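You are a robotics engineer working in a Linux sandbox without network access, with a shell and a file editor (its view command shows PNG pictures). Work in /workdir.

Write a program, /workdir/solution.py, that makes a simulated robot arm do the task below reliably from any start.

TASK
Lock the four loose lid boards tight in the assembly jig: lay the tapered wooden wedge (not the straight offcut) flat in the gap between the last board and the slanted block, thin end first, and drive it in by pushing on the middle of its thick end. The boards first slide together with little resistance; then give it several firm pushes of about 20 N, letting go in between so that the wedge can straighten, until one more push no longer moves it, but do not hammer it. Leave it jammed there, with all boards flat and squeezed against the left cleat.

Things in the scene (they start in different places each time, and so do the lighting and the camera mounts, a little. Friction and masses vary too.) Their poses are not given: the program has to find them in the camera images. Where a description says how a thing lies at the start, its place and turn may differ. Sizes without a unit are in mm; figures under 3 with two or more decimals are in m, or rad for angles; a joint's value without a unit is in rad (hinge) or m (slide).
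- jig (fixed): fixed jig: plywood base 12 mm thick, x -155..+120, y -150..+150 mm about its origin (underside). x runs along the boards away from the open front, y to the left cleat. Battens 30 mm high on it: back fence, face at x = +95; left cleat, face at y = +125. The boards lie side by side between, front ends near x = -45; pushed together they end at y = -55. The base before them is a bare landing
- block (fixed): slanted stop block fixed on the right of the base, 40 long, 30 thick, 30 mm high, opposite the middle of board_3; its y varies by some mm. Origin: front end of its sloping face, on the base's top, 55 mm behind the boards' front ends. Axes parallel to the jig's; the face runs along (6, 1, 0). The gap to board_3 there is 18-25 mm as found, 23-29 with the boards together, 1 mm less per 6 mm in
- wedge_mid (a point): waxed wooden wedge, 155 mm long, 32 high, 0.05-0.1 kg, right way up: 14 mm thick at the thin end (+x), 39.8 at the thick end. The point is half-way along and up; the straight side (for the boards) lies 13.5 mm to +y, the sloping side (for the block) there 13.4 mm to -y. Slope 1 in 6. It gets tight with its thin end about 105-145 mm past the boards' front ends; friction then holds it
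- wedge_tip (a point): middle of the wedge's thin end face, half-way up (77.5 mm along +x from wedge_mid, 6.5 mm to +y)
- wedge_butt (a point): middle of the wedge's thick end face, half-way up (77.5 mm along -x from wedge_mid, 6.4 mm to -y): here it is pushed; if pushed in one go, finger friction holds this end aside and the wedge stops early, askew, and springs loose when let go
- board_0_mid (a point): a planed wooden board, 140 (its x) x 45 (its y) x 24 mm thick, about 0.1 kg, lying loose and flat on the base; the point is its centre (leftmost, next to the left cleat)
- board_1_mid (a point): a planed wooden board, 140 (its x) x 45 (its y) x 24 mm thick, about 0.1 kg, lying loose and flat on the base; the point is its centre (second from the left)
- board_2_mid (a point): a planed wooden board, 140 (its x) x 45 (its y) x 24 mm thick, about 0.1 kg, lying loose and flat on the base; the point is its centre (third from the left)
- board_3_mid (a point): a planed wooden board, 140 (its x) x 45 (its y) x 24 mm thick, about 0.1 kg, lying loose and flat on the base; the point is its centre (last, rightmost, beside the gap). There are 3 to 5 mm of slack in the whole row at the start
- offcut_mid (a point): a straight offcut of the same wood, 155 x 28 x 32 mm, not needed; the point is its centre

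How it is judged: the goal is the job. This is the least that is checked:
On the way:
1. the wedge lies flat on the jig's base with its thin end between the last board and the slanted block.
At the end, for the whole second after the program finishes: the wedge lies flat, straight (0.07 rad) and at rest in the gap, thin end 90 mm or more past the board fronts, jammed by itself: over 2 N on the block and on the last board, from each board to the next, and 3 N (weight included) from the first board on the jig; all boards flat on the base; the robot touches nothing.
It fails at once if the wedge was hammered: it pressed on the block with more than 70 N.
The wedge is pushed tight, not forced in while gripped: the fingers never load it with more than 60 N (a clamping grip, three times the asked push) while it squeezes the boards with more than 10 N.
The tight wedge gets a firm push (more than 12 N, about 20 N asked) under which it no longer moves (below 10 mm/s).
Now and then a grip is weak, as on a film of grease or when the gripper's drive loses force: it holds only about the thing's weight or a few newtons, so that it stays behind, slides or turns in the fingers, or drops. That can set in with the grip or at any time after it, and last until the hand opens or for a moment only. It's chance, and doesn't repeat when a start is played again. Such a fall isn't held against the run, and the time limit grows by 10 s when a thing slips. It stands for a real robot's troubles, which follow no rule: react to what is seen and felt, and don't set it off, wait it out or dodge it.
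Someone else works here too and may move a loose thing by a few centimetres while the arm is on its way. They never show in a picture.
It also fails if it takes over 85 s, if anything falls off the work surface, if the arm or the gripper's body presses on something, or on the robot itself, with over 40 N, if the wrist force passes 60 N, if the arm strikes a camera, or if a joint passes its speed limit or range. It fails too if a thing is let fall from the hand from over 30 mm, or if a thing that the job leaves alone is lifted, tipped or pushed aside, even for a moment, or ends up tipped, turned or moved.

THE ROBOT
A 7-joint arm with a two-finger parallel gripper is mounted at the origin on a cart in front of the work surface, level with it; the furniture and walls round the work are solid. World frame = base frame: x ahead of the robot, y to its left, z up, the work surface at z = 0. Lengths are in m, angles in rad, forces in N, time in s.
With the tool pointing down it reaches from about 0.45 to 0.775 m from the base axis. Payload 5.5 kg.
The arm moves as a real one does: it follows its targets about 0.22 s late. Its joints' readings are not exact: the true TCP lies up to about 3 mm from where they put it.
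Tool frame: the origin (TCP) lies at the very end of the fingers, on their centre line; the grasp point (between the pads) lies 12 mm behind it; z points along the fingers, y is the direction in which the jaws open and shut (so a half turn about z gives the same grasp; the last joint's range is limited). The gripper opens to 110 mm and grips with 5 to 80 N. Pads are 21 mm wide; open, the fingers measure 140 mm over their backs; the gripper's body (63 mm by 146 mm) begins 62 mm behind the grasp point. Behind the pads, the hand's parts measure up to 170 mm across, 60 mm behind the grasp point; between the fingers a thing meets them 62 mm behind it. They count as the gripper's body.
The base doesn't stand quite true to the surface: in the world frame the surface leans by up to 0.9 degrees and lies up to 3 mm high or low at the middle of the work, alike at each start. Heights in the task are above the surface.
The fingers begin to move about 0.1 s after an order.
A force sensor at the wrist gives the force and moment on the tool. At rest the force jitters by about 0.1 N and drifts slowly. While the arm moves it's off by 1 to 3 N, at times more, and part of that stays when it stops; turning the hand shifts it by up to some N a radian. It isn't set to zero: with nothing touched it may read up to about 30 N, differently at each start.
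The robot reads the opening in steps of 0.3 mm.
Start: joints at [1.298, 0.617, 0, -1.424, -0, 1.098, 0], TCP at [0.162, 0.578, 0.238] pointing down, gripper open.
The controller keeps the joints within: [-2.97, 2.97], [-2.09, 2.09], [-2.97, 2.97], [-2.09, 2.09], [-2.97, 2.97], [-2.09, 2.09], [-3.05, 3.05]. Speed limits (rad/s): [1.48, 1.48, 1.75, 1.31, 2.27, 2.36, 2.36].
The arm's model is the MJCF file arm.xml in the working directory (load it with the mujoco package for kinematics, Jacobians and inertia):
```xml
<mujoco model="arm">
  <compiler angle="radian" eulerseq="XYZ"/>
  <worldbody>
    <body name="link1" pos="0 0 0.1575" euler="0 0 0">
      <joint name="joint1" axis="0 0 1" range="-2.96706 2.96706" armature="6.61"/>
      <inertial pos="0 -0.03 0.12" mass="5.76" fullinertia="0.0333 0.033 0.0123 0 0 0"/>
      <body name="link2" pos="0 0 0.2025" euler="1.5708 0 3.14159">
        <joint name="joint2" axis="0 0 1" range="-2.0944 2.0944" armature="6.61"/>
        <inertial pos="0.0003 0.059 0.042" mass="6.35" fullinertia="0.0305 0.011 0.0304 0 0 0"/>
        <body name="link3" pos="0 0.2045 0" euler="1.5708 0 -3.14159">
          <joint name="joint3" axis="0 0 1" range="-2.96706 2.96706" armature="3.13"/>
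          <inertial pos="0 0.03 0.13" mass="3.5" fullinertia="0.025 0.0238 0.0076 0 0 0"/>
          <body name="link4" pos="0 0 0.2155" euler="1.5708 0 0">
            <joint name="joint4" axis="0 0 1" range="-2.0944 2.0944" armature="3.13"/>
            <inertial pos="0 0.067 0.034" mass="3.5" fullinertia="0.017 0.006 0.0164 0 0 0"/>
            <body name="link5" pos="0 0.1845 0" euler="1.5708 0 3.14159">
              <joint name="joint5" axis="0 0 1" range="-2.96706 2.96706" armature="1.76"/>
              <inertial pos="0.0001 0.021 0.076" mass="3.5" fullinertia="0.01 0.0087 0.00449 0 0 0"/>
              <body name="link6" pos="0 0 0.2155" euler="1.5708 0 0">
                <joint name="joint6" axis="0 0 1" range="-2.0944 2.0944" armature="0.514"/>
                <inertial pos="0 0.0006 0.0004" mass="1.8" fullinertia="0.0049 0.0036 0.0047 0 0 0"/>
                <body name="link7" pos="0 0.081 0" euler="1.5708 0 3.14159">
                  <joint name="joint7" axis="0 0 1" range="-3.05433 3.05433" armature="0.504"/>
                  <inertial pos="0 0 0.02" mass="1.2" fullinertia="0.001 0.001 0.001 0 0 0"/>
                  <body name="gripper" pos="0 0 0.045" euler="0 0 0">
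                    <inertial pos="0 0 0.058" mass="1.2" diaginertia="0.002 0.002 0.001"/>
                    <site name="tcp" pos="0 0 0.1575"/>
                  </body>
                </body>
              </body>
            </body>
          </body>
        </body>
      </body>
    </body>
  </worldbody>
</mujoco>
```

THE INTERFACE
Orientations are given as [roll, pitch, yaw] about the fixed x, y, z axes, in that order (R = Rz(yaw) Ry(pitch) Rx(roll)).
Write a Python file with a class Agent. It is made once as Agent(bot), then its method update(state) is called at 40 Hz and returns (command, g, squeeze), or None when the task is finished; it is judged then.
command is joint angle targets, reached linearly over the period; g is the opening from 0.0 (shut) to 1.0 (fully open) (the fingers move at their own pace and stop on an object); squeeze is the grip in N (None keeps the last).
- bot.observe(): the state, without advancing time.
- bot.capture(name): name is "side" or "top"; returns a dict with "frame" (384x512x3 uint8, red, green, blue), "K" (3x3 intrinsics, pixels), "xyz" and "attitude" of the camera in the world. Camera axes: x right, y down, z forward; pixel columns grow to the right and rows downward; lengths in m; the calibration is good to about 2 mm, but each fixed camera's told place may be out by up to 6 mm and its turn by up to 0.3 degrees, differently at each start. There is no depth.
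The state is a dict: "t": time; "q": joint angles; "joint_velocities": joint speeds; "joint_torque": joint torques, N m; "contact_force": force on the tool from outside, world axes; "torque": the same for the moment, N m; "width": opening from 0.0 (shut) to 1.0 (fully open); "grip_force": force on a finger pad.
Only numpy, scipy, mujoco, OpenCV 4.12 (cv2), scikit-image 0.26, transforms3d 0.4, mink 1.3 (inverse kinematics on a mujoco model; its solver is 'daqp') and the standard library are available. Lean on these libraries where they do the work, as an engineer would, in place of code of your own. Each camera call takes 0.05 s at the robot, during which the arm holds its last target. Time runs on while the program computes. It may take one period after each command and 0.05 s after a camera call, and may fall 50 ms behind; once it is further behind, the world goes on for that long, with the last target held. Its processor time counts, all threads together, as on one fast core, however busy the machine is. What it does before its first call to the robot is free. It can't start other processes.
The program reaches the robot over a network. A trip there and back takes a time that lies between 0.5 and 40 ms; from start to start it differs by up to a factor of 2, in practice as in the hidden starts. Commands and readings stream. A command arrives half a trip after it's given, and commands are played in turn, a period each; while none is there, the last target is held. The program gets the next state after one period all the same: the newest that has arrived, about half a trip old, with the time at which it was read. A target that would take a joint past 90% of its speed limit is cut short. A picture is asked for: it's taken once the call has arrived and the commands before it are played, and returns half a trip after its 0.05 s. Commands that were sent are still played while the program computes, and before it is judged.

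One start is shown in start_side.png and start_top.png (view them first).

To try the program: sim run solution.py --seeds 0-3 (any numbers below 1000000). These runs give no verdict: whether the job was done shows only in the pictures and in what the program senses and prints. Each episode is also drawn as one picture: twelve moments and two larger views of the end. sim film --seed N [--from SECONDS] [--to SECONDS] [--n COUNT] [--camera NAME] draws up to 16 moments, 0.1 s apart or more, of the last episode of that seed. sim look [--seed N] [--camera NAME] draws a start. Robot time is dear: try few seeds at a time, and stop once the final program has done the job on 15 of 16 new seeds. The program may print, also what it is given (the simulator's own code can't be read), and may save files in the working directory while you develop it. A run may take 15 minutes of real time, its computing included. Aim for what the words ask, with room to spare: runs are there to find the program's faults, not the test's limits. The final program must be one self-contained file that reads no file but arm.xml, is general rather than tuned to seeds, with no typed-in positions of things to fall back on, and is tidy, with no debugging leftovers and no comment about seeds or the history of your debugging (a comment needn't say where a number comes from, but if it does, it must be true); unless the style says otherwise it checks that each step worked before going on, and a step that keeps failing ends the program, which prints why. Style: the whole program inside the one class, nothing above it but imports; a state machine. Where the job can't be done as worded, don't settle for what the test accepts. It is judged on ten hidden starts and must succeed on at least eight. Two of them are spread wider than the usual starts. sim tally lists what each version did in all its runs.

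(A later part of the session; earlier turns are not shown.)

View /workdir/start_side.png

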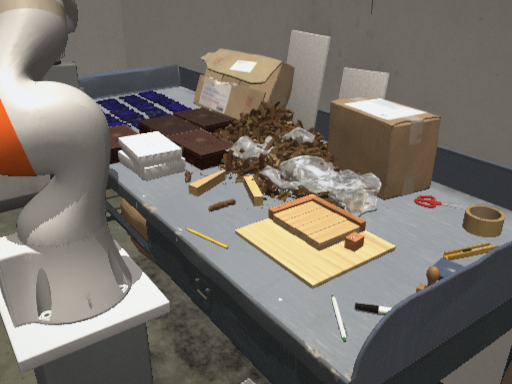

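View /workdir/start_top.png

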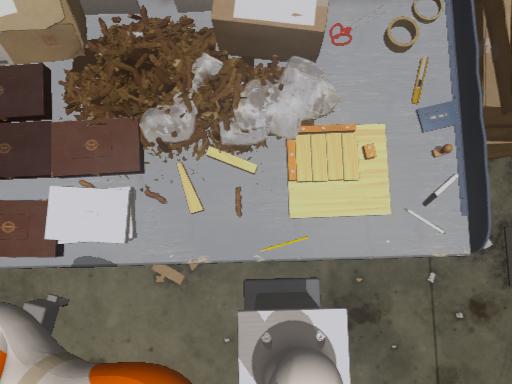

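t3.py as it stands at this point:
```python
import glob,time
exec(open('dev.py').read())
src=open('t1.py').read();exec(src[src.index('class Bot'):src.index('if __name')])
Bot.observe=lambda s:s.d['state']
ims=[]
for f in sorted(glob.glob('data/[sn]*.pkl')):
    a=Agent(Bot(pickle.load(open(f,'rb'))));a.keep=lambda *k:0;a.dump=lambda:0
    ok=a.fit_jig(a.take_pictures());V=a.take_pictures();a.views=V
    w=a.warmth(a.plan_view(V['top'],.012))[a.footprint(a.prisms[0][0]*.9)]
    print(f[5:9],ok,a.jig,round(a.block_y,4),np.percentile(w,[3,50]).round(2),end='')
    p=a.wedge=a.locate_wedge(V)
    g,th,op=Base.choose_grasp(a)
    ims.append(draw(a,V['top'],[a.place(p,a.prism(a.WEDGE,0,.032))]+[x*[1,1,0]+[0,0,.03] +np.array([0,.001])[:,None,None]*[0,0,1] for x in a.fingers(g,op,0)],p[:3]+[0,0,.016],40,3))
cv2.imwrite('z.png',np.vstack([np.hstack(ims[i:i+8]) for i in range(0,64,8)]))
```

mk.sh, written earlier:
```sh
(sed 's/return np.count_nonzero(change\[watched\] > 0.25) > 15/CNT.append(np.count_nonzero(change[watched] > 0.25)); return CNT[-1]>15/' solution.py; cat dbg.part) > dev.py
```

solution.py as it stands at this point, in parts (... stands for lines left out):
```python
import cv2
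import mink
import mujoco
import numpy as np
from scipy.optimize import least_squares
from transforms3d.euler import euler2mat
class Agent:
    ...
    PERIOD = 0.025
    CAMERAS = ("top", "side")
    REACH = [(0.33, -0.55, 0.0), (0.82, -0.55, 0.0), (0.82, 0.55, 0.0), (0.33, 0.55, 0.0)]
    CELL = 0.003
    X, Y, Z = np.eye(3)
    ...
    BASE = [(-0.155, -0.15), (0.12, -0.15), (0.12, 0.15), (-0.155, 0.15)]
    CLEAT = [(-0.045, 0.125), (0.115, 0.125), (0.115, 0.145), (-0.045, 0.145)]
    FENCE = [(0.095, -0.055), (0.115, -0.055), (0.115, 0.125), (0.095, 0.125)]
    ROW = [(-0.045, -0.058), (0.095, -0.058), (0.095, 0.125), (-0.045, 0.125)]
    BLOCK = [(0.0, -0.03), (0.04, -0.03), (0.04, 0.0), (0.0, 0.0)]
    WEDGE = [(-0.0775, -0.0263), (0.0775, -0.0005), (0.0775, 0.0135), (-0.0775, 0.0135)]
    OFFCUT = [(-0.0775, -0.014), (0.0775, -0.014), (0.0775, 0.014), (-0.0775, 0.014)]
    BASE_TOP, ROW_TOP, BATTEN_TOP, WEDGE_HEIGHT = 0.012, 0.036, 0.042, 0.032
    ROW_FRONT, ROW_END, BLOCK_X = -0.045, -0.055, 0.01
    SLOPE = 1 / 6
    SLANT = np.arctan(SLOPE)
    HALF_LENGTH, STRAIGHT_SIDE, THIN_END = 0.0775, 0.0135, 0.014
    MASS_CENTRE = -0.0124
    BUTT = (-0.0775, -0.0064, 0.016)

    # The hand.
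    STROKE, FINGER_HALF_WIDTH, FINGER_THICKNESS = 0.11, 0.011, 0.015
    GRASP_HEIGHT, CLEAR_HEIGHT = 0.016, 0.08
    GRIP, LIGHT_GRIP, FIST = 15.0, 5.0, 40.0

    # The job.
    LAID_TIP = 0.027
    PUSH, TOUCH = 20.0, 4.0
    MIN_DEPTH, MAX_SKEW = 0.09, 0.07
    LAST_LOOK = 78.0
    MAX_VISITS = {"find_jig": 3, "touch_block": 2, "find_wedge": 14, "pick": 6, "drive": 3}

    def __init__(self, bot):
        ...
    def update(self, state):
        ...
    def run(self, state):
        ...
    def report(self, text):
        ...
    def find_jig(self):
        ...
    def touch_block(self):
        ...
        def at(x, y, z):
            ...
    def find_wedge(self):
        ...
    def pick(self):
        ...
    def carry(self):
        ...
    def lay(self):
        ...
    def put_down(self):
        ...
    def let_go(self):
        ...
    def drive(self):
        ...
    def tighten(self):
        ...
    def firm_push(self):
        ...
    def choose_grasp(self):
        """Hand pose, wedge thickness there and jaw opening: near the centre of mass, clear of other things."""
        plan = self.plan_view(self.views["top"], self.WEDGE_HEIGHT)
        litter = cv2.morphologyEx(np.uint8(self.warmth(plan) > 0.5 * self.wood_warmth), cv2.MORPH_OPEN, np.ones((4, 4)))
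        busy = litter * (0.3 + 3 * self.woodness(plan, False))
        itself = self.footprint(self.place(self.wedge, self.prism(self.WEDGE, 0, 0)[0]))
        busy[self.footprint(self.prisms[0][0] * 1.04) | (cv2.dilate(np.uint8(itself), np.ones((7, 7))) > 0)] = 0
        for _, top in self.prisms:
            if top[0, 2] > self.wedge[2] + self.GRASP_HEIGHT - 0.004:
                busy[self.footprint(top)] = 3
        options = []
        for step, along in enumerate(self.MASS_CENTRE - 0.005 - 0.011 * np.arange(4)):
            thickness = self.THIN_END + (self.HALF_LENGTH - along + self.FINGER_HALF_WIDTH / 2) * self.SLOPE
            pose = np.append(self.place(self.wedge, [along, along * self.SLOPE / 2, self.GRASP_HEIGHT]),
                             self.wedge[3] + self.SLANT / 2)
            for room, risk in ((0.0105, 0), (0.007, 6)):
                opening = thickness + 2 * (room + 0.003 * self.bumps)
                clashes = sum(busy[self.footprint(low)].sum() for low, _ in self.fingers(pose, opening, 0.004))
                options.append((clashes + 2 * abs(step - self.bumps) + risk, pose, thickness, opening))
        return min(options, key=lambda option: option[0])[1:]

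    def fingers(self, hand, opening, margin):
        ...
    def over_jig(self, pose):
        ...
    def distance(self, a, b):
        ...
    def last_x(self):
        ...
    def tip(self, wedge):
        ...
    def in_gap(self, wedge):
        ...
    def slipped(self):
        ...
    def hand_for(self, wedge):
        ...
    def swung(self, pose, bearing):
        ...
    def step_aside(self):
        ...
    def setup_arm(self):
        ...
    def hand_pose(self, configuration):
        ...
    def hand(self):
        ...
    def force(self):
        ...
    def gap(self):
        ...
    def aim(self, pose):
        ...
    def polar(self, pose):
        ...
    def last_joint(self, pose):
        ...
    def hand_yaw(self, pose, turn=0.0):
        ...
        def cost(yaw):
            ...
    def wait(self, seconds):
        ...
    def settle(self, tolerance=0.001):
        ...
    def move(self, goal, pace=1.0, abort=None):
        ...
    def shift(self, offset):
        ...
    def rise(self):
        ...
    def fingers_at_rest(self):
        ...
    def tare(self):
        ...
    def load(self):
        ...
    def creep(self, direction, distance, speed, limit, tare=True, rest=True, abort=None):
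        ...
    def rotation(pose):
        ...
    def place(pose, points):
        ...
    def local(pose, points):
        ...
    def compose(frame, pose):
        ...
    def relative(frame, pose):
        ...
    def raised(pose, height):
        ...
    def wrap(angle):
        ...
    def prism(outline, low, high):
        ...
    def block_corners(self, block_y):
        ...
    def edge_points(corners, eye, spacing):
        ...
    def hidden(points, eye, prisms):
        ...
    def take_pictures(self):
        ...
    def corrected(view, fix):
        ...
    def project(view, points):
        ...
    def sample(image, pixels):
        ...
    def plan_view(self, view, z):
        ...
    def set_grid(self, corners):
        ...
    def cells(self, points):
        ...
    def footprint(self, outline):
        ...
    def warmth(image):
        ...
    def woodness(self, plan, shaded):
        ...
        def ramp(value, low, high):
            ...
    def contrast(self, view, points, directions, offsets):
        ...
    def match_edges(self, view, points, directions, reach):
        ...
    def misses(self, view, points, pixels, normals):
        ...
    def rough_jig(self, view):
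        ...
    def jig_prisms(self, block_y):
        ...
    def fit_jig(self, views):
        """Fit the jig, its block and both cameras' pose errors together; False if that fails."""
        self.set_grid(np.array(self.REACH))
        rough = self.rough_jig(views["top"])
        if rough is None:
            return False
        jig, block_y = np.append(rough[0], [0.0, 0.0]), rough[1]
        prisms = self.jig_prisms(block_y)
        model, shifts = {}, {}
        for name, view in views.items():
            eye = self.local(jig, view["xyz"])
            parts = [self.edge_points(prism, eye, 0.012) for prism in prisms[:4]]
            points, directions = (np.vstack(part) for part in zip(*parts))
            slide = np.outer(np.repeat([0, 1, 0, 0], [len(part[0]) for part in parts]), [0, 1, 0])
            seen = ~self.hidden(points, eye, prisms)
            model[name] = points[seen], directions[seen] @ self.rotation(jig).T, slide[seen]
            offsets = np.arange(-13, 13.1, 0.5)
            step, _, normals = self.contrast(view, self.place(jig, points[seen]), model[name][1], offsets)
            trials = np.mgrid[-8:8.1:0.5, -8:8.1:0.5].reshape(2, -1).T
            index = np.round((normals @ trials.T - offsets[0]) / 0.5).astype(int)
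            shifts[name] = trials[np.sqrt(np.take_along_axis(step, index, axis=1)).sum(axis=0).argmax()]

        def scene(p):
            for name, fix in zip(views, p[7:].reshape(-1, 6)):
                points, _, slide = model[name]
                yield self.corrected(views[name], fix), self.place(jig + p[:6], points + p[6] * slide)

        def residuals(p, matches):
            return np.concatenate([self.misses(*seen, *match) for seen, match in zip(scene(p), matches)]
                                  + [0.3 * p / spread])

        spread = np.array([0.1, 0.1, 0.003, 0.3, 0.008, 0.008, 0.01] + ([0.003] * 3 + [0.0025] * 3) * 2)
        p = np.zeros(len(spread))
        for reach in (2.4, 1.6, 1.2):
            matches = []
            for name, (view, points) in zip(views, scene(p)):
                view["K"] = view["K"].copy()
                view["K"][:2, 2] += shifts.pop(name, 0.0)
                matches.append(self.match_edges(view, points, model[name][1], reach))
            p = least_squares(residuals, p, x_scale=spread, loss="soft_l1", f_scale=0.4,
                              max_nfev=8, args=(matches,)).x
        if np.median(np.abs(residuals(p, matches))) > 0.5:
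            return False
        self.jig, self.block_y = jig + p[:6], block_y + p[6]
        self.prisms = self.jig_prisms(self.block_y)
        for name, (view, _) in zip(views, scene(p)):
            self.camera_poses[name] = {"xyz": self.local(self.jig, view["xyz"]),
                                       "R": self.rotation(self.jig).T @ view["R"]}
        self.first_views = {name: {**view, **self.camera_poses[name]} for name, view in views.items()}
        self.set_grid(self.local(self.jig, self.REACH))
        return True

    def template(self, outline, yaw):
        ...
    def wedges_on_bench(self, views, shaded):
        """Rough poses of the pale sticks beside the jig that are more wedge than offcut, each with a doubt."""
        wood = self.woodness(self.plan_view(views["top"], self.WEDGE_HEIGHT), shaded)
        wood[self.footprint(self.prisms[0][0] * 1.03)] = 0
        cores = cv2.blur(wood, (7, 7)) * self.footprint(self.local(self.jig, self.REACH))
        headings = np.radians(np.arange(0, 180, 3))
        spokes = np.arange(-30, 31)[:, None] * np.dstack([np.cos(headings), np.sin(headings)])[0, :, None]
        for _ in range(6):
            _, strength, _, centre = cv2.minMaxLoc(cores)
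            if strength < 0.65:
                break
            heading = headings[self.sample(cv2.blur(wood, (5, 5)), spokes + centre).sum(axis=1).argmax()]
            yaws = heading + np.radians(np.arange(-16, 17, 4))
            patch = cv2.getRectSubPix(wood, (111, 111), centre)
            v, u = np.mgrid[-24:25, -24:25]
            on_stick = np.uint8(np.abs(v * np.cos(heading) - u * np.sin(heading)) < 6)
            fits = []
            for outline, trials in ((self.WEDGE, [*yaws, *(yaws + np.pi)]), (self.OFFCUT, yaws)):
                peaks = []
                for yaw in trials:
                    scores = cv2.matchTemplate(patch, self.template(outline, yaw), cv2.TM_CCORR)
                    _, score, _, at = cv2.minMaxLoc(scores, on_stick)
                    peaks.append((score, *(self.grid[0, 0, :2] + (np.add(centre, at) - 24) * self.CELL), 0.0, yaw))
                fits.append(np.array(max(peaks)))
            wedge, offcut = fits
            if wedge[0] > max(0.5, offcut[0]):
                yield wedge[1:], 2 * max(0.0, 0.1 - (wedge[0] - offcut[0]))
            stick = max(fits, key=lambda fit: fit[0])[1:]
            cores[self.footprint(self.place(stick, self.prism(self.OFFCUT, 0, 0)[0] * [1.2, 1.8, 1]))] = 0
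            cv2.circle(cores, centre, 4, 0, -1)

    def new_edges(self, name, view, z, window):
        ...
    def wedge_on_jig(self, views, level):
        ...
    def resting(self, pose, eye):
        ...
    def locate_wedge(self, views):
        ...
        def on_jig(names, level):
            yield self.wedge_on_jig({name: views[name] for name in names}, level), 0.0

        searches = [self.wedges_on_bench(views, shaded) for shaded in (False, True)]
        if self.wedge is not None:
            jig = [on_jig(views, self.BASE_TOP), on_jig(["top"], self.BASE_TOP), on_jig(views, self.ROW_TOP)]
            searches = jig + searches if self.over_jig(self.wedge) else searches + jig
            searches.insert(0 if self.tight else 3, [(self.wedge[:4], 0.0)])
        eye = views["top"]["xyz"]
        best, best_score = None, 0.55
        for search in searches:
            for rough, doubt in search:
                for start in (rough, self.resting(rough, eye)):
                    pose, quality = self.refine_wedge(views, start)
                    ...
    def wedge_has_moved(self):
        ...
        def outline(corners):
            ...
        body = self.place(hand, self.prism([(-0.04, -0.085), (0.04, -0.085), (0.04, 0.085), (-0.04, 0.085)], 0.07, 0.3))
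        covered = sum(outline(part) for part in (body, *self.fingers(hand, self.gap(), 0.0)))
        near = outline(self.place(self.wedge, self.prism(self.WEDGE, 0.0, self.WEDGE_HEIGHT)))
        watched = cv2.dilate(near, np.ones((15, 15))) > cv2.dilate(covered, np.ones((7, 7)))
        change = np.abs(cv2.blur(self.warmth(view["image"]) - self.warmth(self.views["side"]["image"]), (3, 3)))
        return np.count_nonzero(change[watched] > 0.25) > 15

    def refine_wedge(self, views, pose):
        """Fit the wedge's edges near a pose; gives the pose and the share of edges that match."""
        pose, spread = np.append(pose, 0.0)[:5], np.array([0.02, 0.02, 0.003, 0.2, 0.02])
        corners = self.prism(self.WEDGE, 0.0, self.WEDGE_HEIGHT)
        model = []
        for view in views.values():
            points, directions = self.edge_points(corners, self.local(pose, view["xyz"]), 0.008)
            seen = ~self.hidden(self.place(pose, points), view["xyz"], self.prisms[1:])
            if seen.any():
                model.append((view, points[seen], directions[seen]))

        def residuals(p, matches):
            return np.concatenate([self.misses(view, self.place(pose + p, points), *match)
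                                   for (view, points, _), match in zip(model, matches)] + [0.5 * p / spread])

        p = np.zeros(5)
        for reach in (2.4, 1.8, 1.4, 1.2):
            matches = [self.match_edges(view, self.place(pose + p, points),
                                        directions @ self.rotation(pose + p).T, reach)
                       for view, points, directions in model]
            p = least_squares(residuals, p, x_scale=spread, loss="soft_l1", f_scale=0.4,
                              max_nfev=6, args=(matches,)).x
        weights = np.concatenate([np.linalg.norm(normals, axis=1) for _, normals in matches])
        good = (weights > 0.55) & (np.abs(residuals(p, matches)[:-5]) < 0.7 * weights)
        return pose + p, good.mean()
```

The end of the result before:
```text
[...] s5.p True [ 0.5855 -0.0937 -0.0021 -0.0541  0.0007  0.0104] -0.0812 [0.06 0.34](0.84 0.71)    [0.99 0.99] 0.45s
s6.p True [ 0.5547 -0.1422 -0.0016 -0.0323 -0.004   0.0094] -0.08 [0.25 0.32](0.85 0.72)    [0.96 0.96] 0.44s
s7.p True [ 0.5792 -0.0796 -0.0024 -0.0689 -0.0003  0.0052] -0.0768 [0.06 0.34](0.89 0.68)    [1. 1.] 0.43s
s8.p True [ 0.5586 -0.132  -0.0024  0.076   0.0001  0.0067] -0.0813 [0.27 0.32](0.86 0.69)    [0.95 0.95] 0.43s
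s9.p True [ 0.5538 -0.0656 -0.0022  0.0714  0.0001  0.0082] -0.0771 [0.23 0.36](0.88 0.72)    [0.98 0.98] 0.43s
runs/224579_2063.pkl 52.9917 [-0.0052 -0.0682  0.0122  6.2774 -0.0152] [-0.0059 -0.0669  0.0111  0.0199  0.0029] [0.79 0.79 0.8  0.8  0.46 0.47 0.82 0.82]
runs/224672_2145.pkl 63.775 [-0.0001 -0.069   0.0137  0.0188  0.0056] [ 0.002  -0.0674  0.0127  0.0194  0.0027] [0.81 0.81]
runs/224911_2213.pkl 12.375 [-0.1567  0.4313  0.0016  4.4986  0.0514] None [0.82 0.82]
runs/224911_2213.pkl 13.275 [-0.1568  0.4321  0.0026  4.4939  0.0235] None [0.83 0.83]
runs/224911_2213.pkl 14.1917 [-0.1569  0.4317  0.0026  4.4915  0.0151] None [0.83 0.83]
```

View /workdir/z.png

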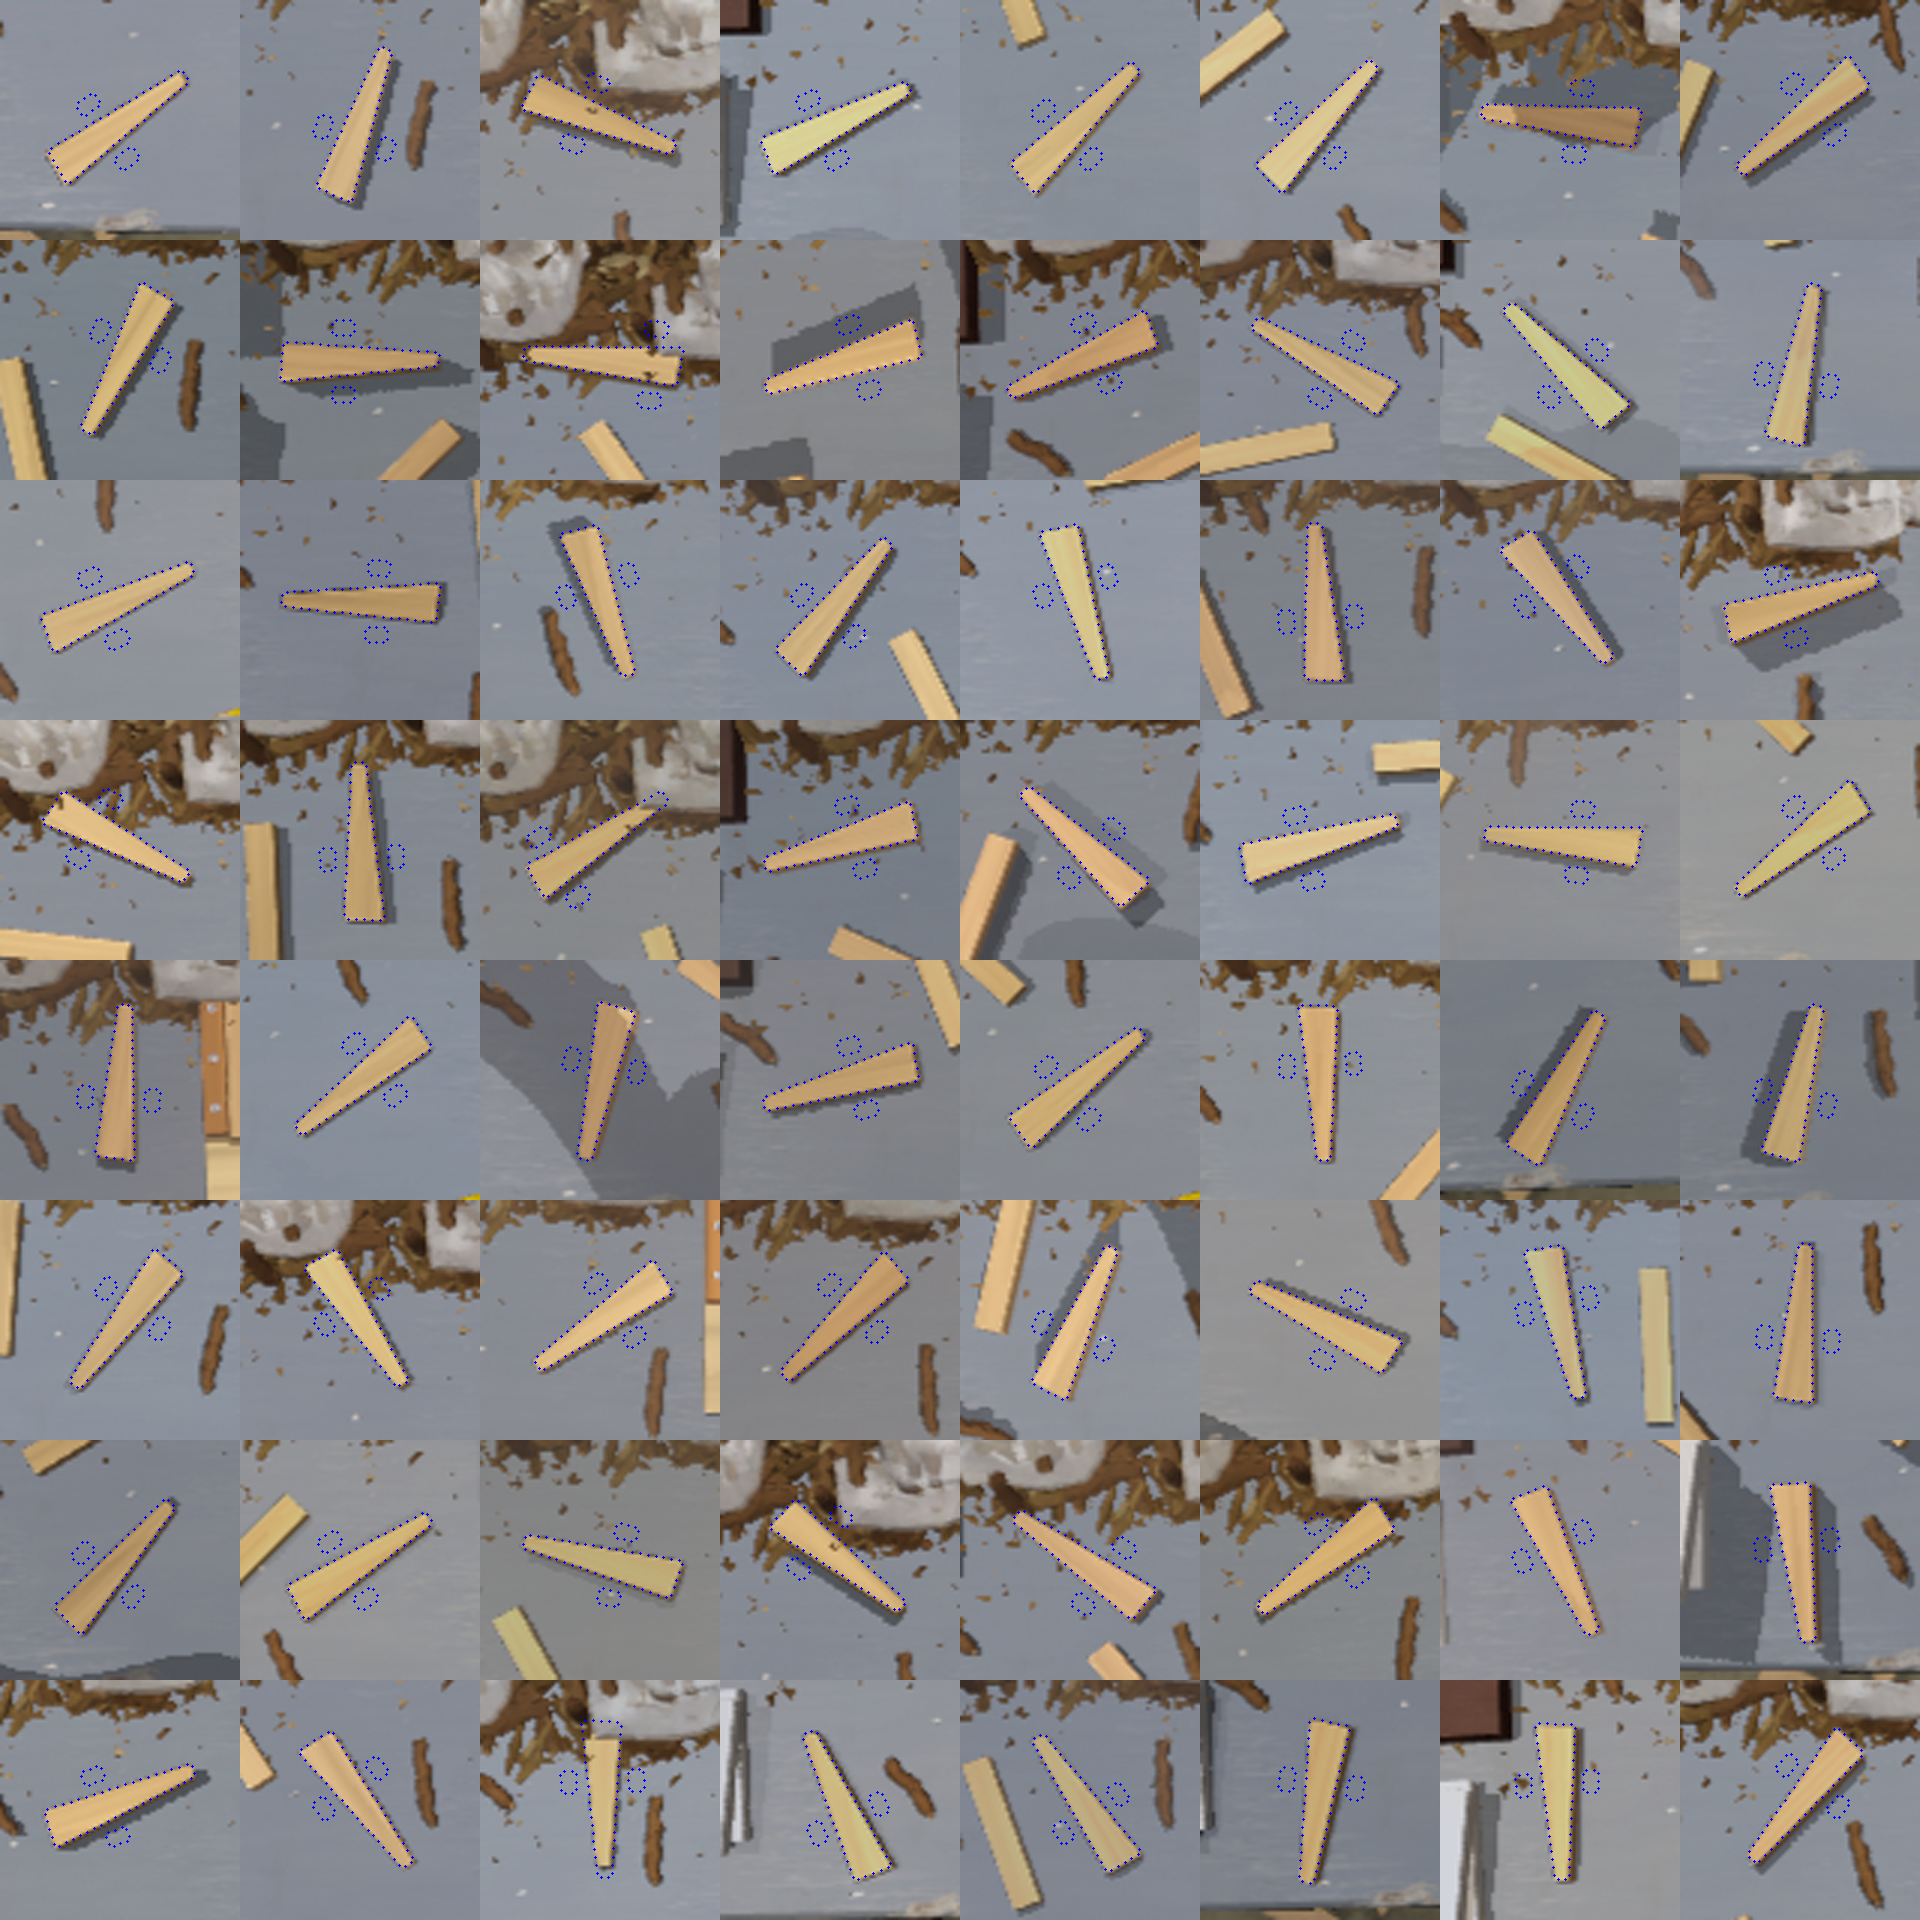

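```bash
cd /workdir; python - <<'E'
exec(open('ed.py').read())
rep('''    def refine_wedge(self, views, pose):
        """Fit the wedge's edges near a pose;''','''    def refine(self, views, outline, pose):
        """Fit a stick's edges near a pose;''')
rep("        corners = self.prism(self.WEDGE, 0.0, self.WEDGE_HEIGHT)\n        model","        corners = self.prism(outline, 0.0, self.WEDGE_HEIGHT)\n        model")
rep("self.refine_wedge(views, start)","self.refine(views, self.WEDGE, start)")
rep('''                yield wedge[1:], 2 * max(0.0, 0.1 - (wedge[0] - offcut[0]))
''','''                as_wedge, as_offcut = (self.refine(views, outline, fit[1:])[1]
                                       for outline, fit in ((self.WEDGE, wedge), (self.OFFCUT, offcut)))
                yield wedge[1:], max(0.0, 0.1 - wedge[0] + offcut[0]) + 2 * max(0.0, as_offcut - as_wedge)
''')
rep("self.jig, self.block_y = jig + p[:6], block_y + p[6]","self.jig = jig + p[:6]\n        self.block_y = self.ROW_END - np.clip(self.ROW_END - block_y - p[6], *self.GAP_RANGE)")
rep("    SLOPE = 1 / 6\n","    GAP_RANGE = (0.023, 0.029)\n    SLOPE = 1 / 6\n")
rep("self.MASS_CENTRE - 0.005 - 0.011 * np.arange(4)","self.MASS_CENTRE + 0.002 - 0.012 * np.arange(4)")
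rep("LAID_TIP = 0.027","LAID_TIP = 0.025")
save()
d=open('dbg.part').read().replace("def refine_wedge","def refine").replace("super().refine_wedge","super().refine");open('dbg.part','w').write(d)
E
sh mk.sh; OMP_NUM_THREADS=1 python t3.py | sed 's/True.*locate//' | awk '{print $1,$7,$8,$9,$10,$11,$12,$13,$14,$15}' | paste - - - 
cp dev.py i1.py; cat >> i1.py <<'E'
A2=Agent
class Agent(A2):
    def choose_grasp(s):
        g,t,o=super().choose_grasp();return s.raised(g,.008),t,o
E
sim run dev.py --seeds 203,301,318 | grep -v " end "; sim run i1.py --seeds 311 | grep -v " end "
```

```text
n13_ ] [0.94 0.8 0.94 0.94] 0.51s   	n14_ ] [0.94 0.72 0.94 0.94] 0.51s   	n15_ [0.86 0.66 0.86 0.86] 0.50s    
n16_ [0.98 0.85 0.98 0.98] 0.50s    	n17_ [0.98 0.83 0.98 0.98 0.71 0.76 0.71 0.71] 0.61s	n18_ ] [0.98 0.8 0.98 0.98] 0.51s   
n19_ [0.93 0.71 0.93 0.93] 0.63s    	n20_ [0.89 0.77 0.89 0.89] 0.50s    	n21_ [0.98 0.83 0.98 0.98] 0.49s    
n22_ [0.94 0.75 0.94 0.94] 0.62s    	n23_ 0.0074] [0.91 0.78 0.91 0.91] 0.49s   	n24_ [0.94 0.72 0.94 0.94] 0.50s    
n25_ [0.96 0.8 0.96 0.96] 0.52s    	n26_ [1. 0.73 1. 1. ] 0.48s   	n27_ [0.98 0.78 0.98 0.98] 0.62s    
n28_ [0.98 0.87 0.98 0.98] 0.50s    	n29_ [0.98 0.78 0.98 0.98] 0.50s    	n30_ [0.97 0.75 0.97 0.97] 0.49s    
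n31_ [0.99 0.76 0.99 0.99] 0.50s    	n32_ [0.98 0.83 0.98 0.98] 0.51s    	n33_ [0.98 0.76 0.98 0.98] 0.50s    
n34_ [0.98 0.76 0.98 0.98] 0.50s    	n35_ [1. 0.75 1. 1. ] 0.49s   	n36_ [0.95 0.84 0.95 0.95] 0.61s    
n37_ -0.0105] [0.97 0.57 0.97 0.97] 0.49s   	n38_ 0.0032] [0.9 0.8 0.9 0.9] 0.50s   	n39_ -0.0021] [0.95 0.83 0.95 0.95] 0.50s   
n40_ -0.0027] [0.97 0.82 0.97 0.97] 0.50s   	n41_ [0.86 0.66 0.86 0.86] 0.50s    	n42_ [0.94 0.75 0.94 0.94] 0.50s    
n43_ ] [0.87 0.7 0.87 0.87] 0.49s   	n44_ [0.99 0.8 0.99 0.99] 0.49s    	n45_ 0.0071] [0.93 0.84 0.93 0.93] 0.49s   
n46_ [0.99 0.82 0.99 0.99] 0.50s    	n47_ [0.99 0.83 0.99 0.99] 0.50s    	n48_ [0.97 0.77 0.97 0.97] 0.50s    
n49_ [0.96 0.8 0.96 0.96] 0.50s    	n50_ [0.98 0.76 0.98 0.98] 0.50s    	n51_ [0.9 0.78 0.9 0.9 ] 0.50s   
n52_ [0.95 0.82 0.95 0.95 0.84 0.86 0.84 0.84] 0.62s	n53_ [0.98 0.83 0.98 0.98] 0.52s    	n54_ 0.003 ] [0.93 0.73 0.93 0.93] 0.49s  
n55_ [0.98 0.81 0.98 0.98] 0.50s    	n56_ [0.98 0.83 0.98 0.98] 0.37s    	n57_ [1. 0.91 1. 1. ] 0.49s   
n58_ [0.98 0.63 0.98 0.98] 0.51s    	n59_ [0.98 0.75 0.98 0.98] 0.50s    	n60_ [0.98 0.8 0.98 0.98] 0.49s    
n61_ [0.95 0.82 0.95 0.95] 0.50s    	n62_ [0.99 0.8 0.99 0.99] 0.49s    	n63_ [0.98 0.71 0.98 0.98] 0.38s    
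n64_ -0.0007] [0.89 0.72 0.89 0.89] 0.50s   	s0.p [0.98 0.61 0.98 0.98] 0.50s    	s1.p -0.0036] [0.95 0.8 0.95 0.95] 0.55s   
s10. [0.98 0.74 0.98 0.98] 0.52s    	s11. [0.98 0.79 0.98 0.98] 0.51s    	s2.p [0.97 0.76 0.97 0.97] 0.51s    
s3.p [0.99 0.71 0.99 0.99] 0.50s    	s4.p [0.77 0.69 0.77 0.77 0.7 0.68 0.7 0.7 ]	s5.p [0.99 0.82 0.99 0.99] 0.51s    
s6.p ] [0.96 0.72 0.96 0.96] 0.50s   	s7.p [1. 0.83 1. 1. ] 0.49s   	s8.p ] [0.95 0.78 0.95 0.95] 0.49s   
s9.p 0.003 ] [0.98 0.83 0.98 0.98] 0.50s  		
seed 203: ran (61.8 s, 2.58 s of it while the program computed)
  peaks (forces smoothed over 0.04 s; joint_speed as a share of its limit): {'wrist_N': 21.54, 'joint_speed': 0.76}; upsets: ['wedge was moved 23 mm at 15.2 s']
  printed:
       locate [-0.1568  0.4321  0.0026  4.4933  0.0185] [0.83 0.62 0.83 0.83] 1.19s
    runs/225538_2677.pkl
       grasp thick 29.6 open 50.6
       moved True 235
     16.5 s  the wedge seems to have been moved
       locate [-0.1695  0.4496  0.0023  4.486   0.0005] [0.9  0.56 0.9  0.9 ] 1.25s
       grasp thick 29.6 open 50.6
       moved False 0
       locate [-0.0545 -0.0734  0.0141  6.2785 -0.0021] [0.72 0.56 0.7  0.7  0.61 0.73 0.65 0.63] 1.81s
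     57.1 s  pushes gained (mm): 0.25 0.02 0.01
       F 19/1/3 19/-1/3 19/-1/5 19/-1/5 tip by touch 69.5 pred 64.0
       locate [-0.0106 -0.0689  0.0134  0.0292  0.0181] [0.65 0.65] 0.06s
     60.5 s  done: the wedge is tight, 112 mm past the board fronts
seed 301: ran (71.39 s, 2.31 s of it while the program computed)
  peaks (forces smoothed over 0.04 s; joint_speed as a share of its limit): {'wrist_N': 21.94, 'joint_speed': 0.73}; upsets: ['wedge was moved 23 mm at 1.6 s']
  printed:
       locate [-0.0314  0.4302 -0.0069  0.6147  0.0431] [0.91 0.65 0.91 0.91] 0.58s
    runs/225538_2676.pkl
       grasp thick 29.6 open 50.6
       moved False 0
     27.2 s  the wedge slipped
       locate [-0.0828 -0.0849  0.0117 -0.0071  0.0075] [0.74 0.74 0.76 0.76 0.55 0.5  0.77 0.74] 1.52s
       grasp thick 29.6 open 50.6
       locate [-0.0516 -0.0724  0.0111  6.2928  0.0146] [0.71 0.59 0.58 0.58 0.5  0.44 0.7  0.7 ] 1.63s
     66.7 s  pushes gained (mm): 0.08 0.03 0.02
       F 20/0/4 20/-0/5 20/-1/5 20/-0/5 tip by touch 73.5 pred 70.5
       locate [-0.0016 -0.0674  0.0116  0.0256 -0.0047] [0.72 0.72] 0.06s
     70.1 s  done: the wedge is tight, 121 mm past the board fronts
seed 318: ran (54.6 s, 0.57 s of it while the program computed)
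  peaks (forces smoothed over 0.04 s; joint_speed as a share of its limit): {'wrist_N': 22.76, 'joint_speed': 0.76}
  printed:
       locate [-0.1271  0.3809 -0.001   3.4286  0.0045] [0.97 0.76 0.97 0.97] 0.56s
    runs/225536_2679.pkl
       grasp thick 29.6 open 50.6
       moved False 0
       locate [-0.0552 -0.0749  0.0135  0.0072 -0.0043] [0.84 0.84] 0.20s
     50.0 s  pushes gained (mm): 0.11 0.03 0.03
       F 19/1/3 19/-1/4 20/-1/5 20/-1/5 tip by touch 78.6 pred 73.2
       locate [ 0.0028 -0.0668  0.0111 -0.0093 -0.013 ] [0.77 0.77] 0.06s
     53.3 s  done: the wedge is tight, 125 mm past the board fronts
seed 203 drawn, picture: /workdir/pics/film_91_203.png
seed 301 drawn, picture: /workdir/pics/film_91_301.png
seed 318 drawn, picture: /workdir/pics/film_91_318.png
3 run
seed 311: ran (53.69 s, 0.42 s of it while the program computed)
  peaks (forces smoothed over 0.04 s; joint_speed as a share of its limit): {'wrist_N': 22.47, 'joint_speed': 0.73}
  printed:
       locate [-0.1097  0.3043  0.0009  5.9441 -0.0032] [0.96 0.86 0.96 0.96 0.82 0.9  0.82 0.82] 0.64s
    runs/225627_2727.pkl
       grasp thick 29.6 open 50.6
       moved False 0
     22.9 s  the wedge touched down early: pressing it flat through a light grip
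       locate [-0.0581 -0.0746  0.0134 -0.0048  0.0113] [0.88 0.88] 0.16s
     49.3 s  pushes gained (mm): 0.37 0.05 0.02
       F 19/1/3 20/-1/4 20/-1/3 19/-1/2 tip by touch 71.6 pred 65.8
       locate [-0.0058 -0.0699  0.0126 -0.0146 -0.0034] [0.92 0.92] 0.06s
     52.4 s  done: the wedge is tight, 117 mm past the board fronts
seed 311 drawn, picture: /workdir/pics/film_92_311.png
1 run
```

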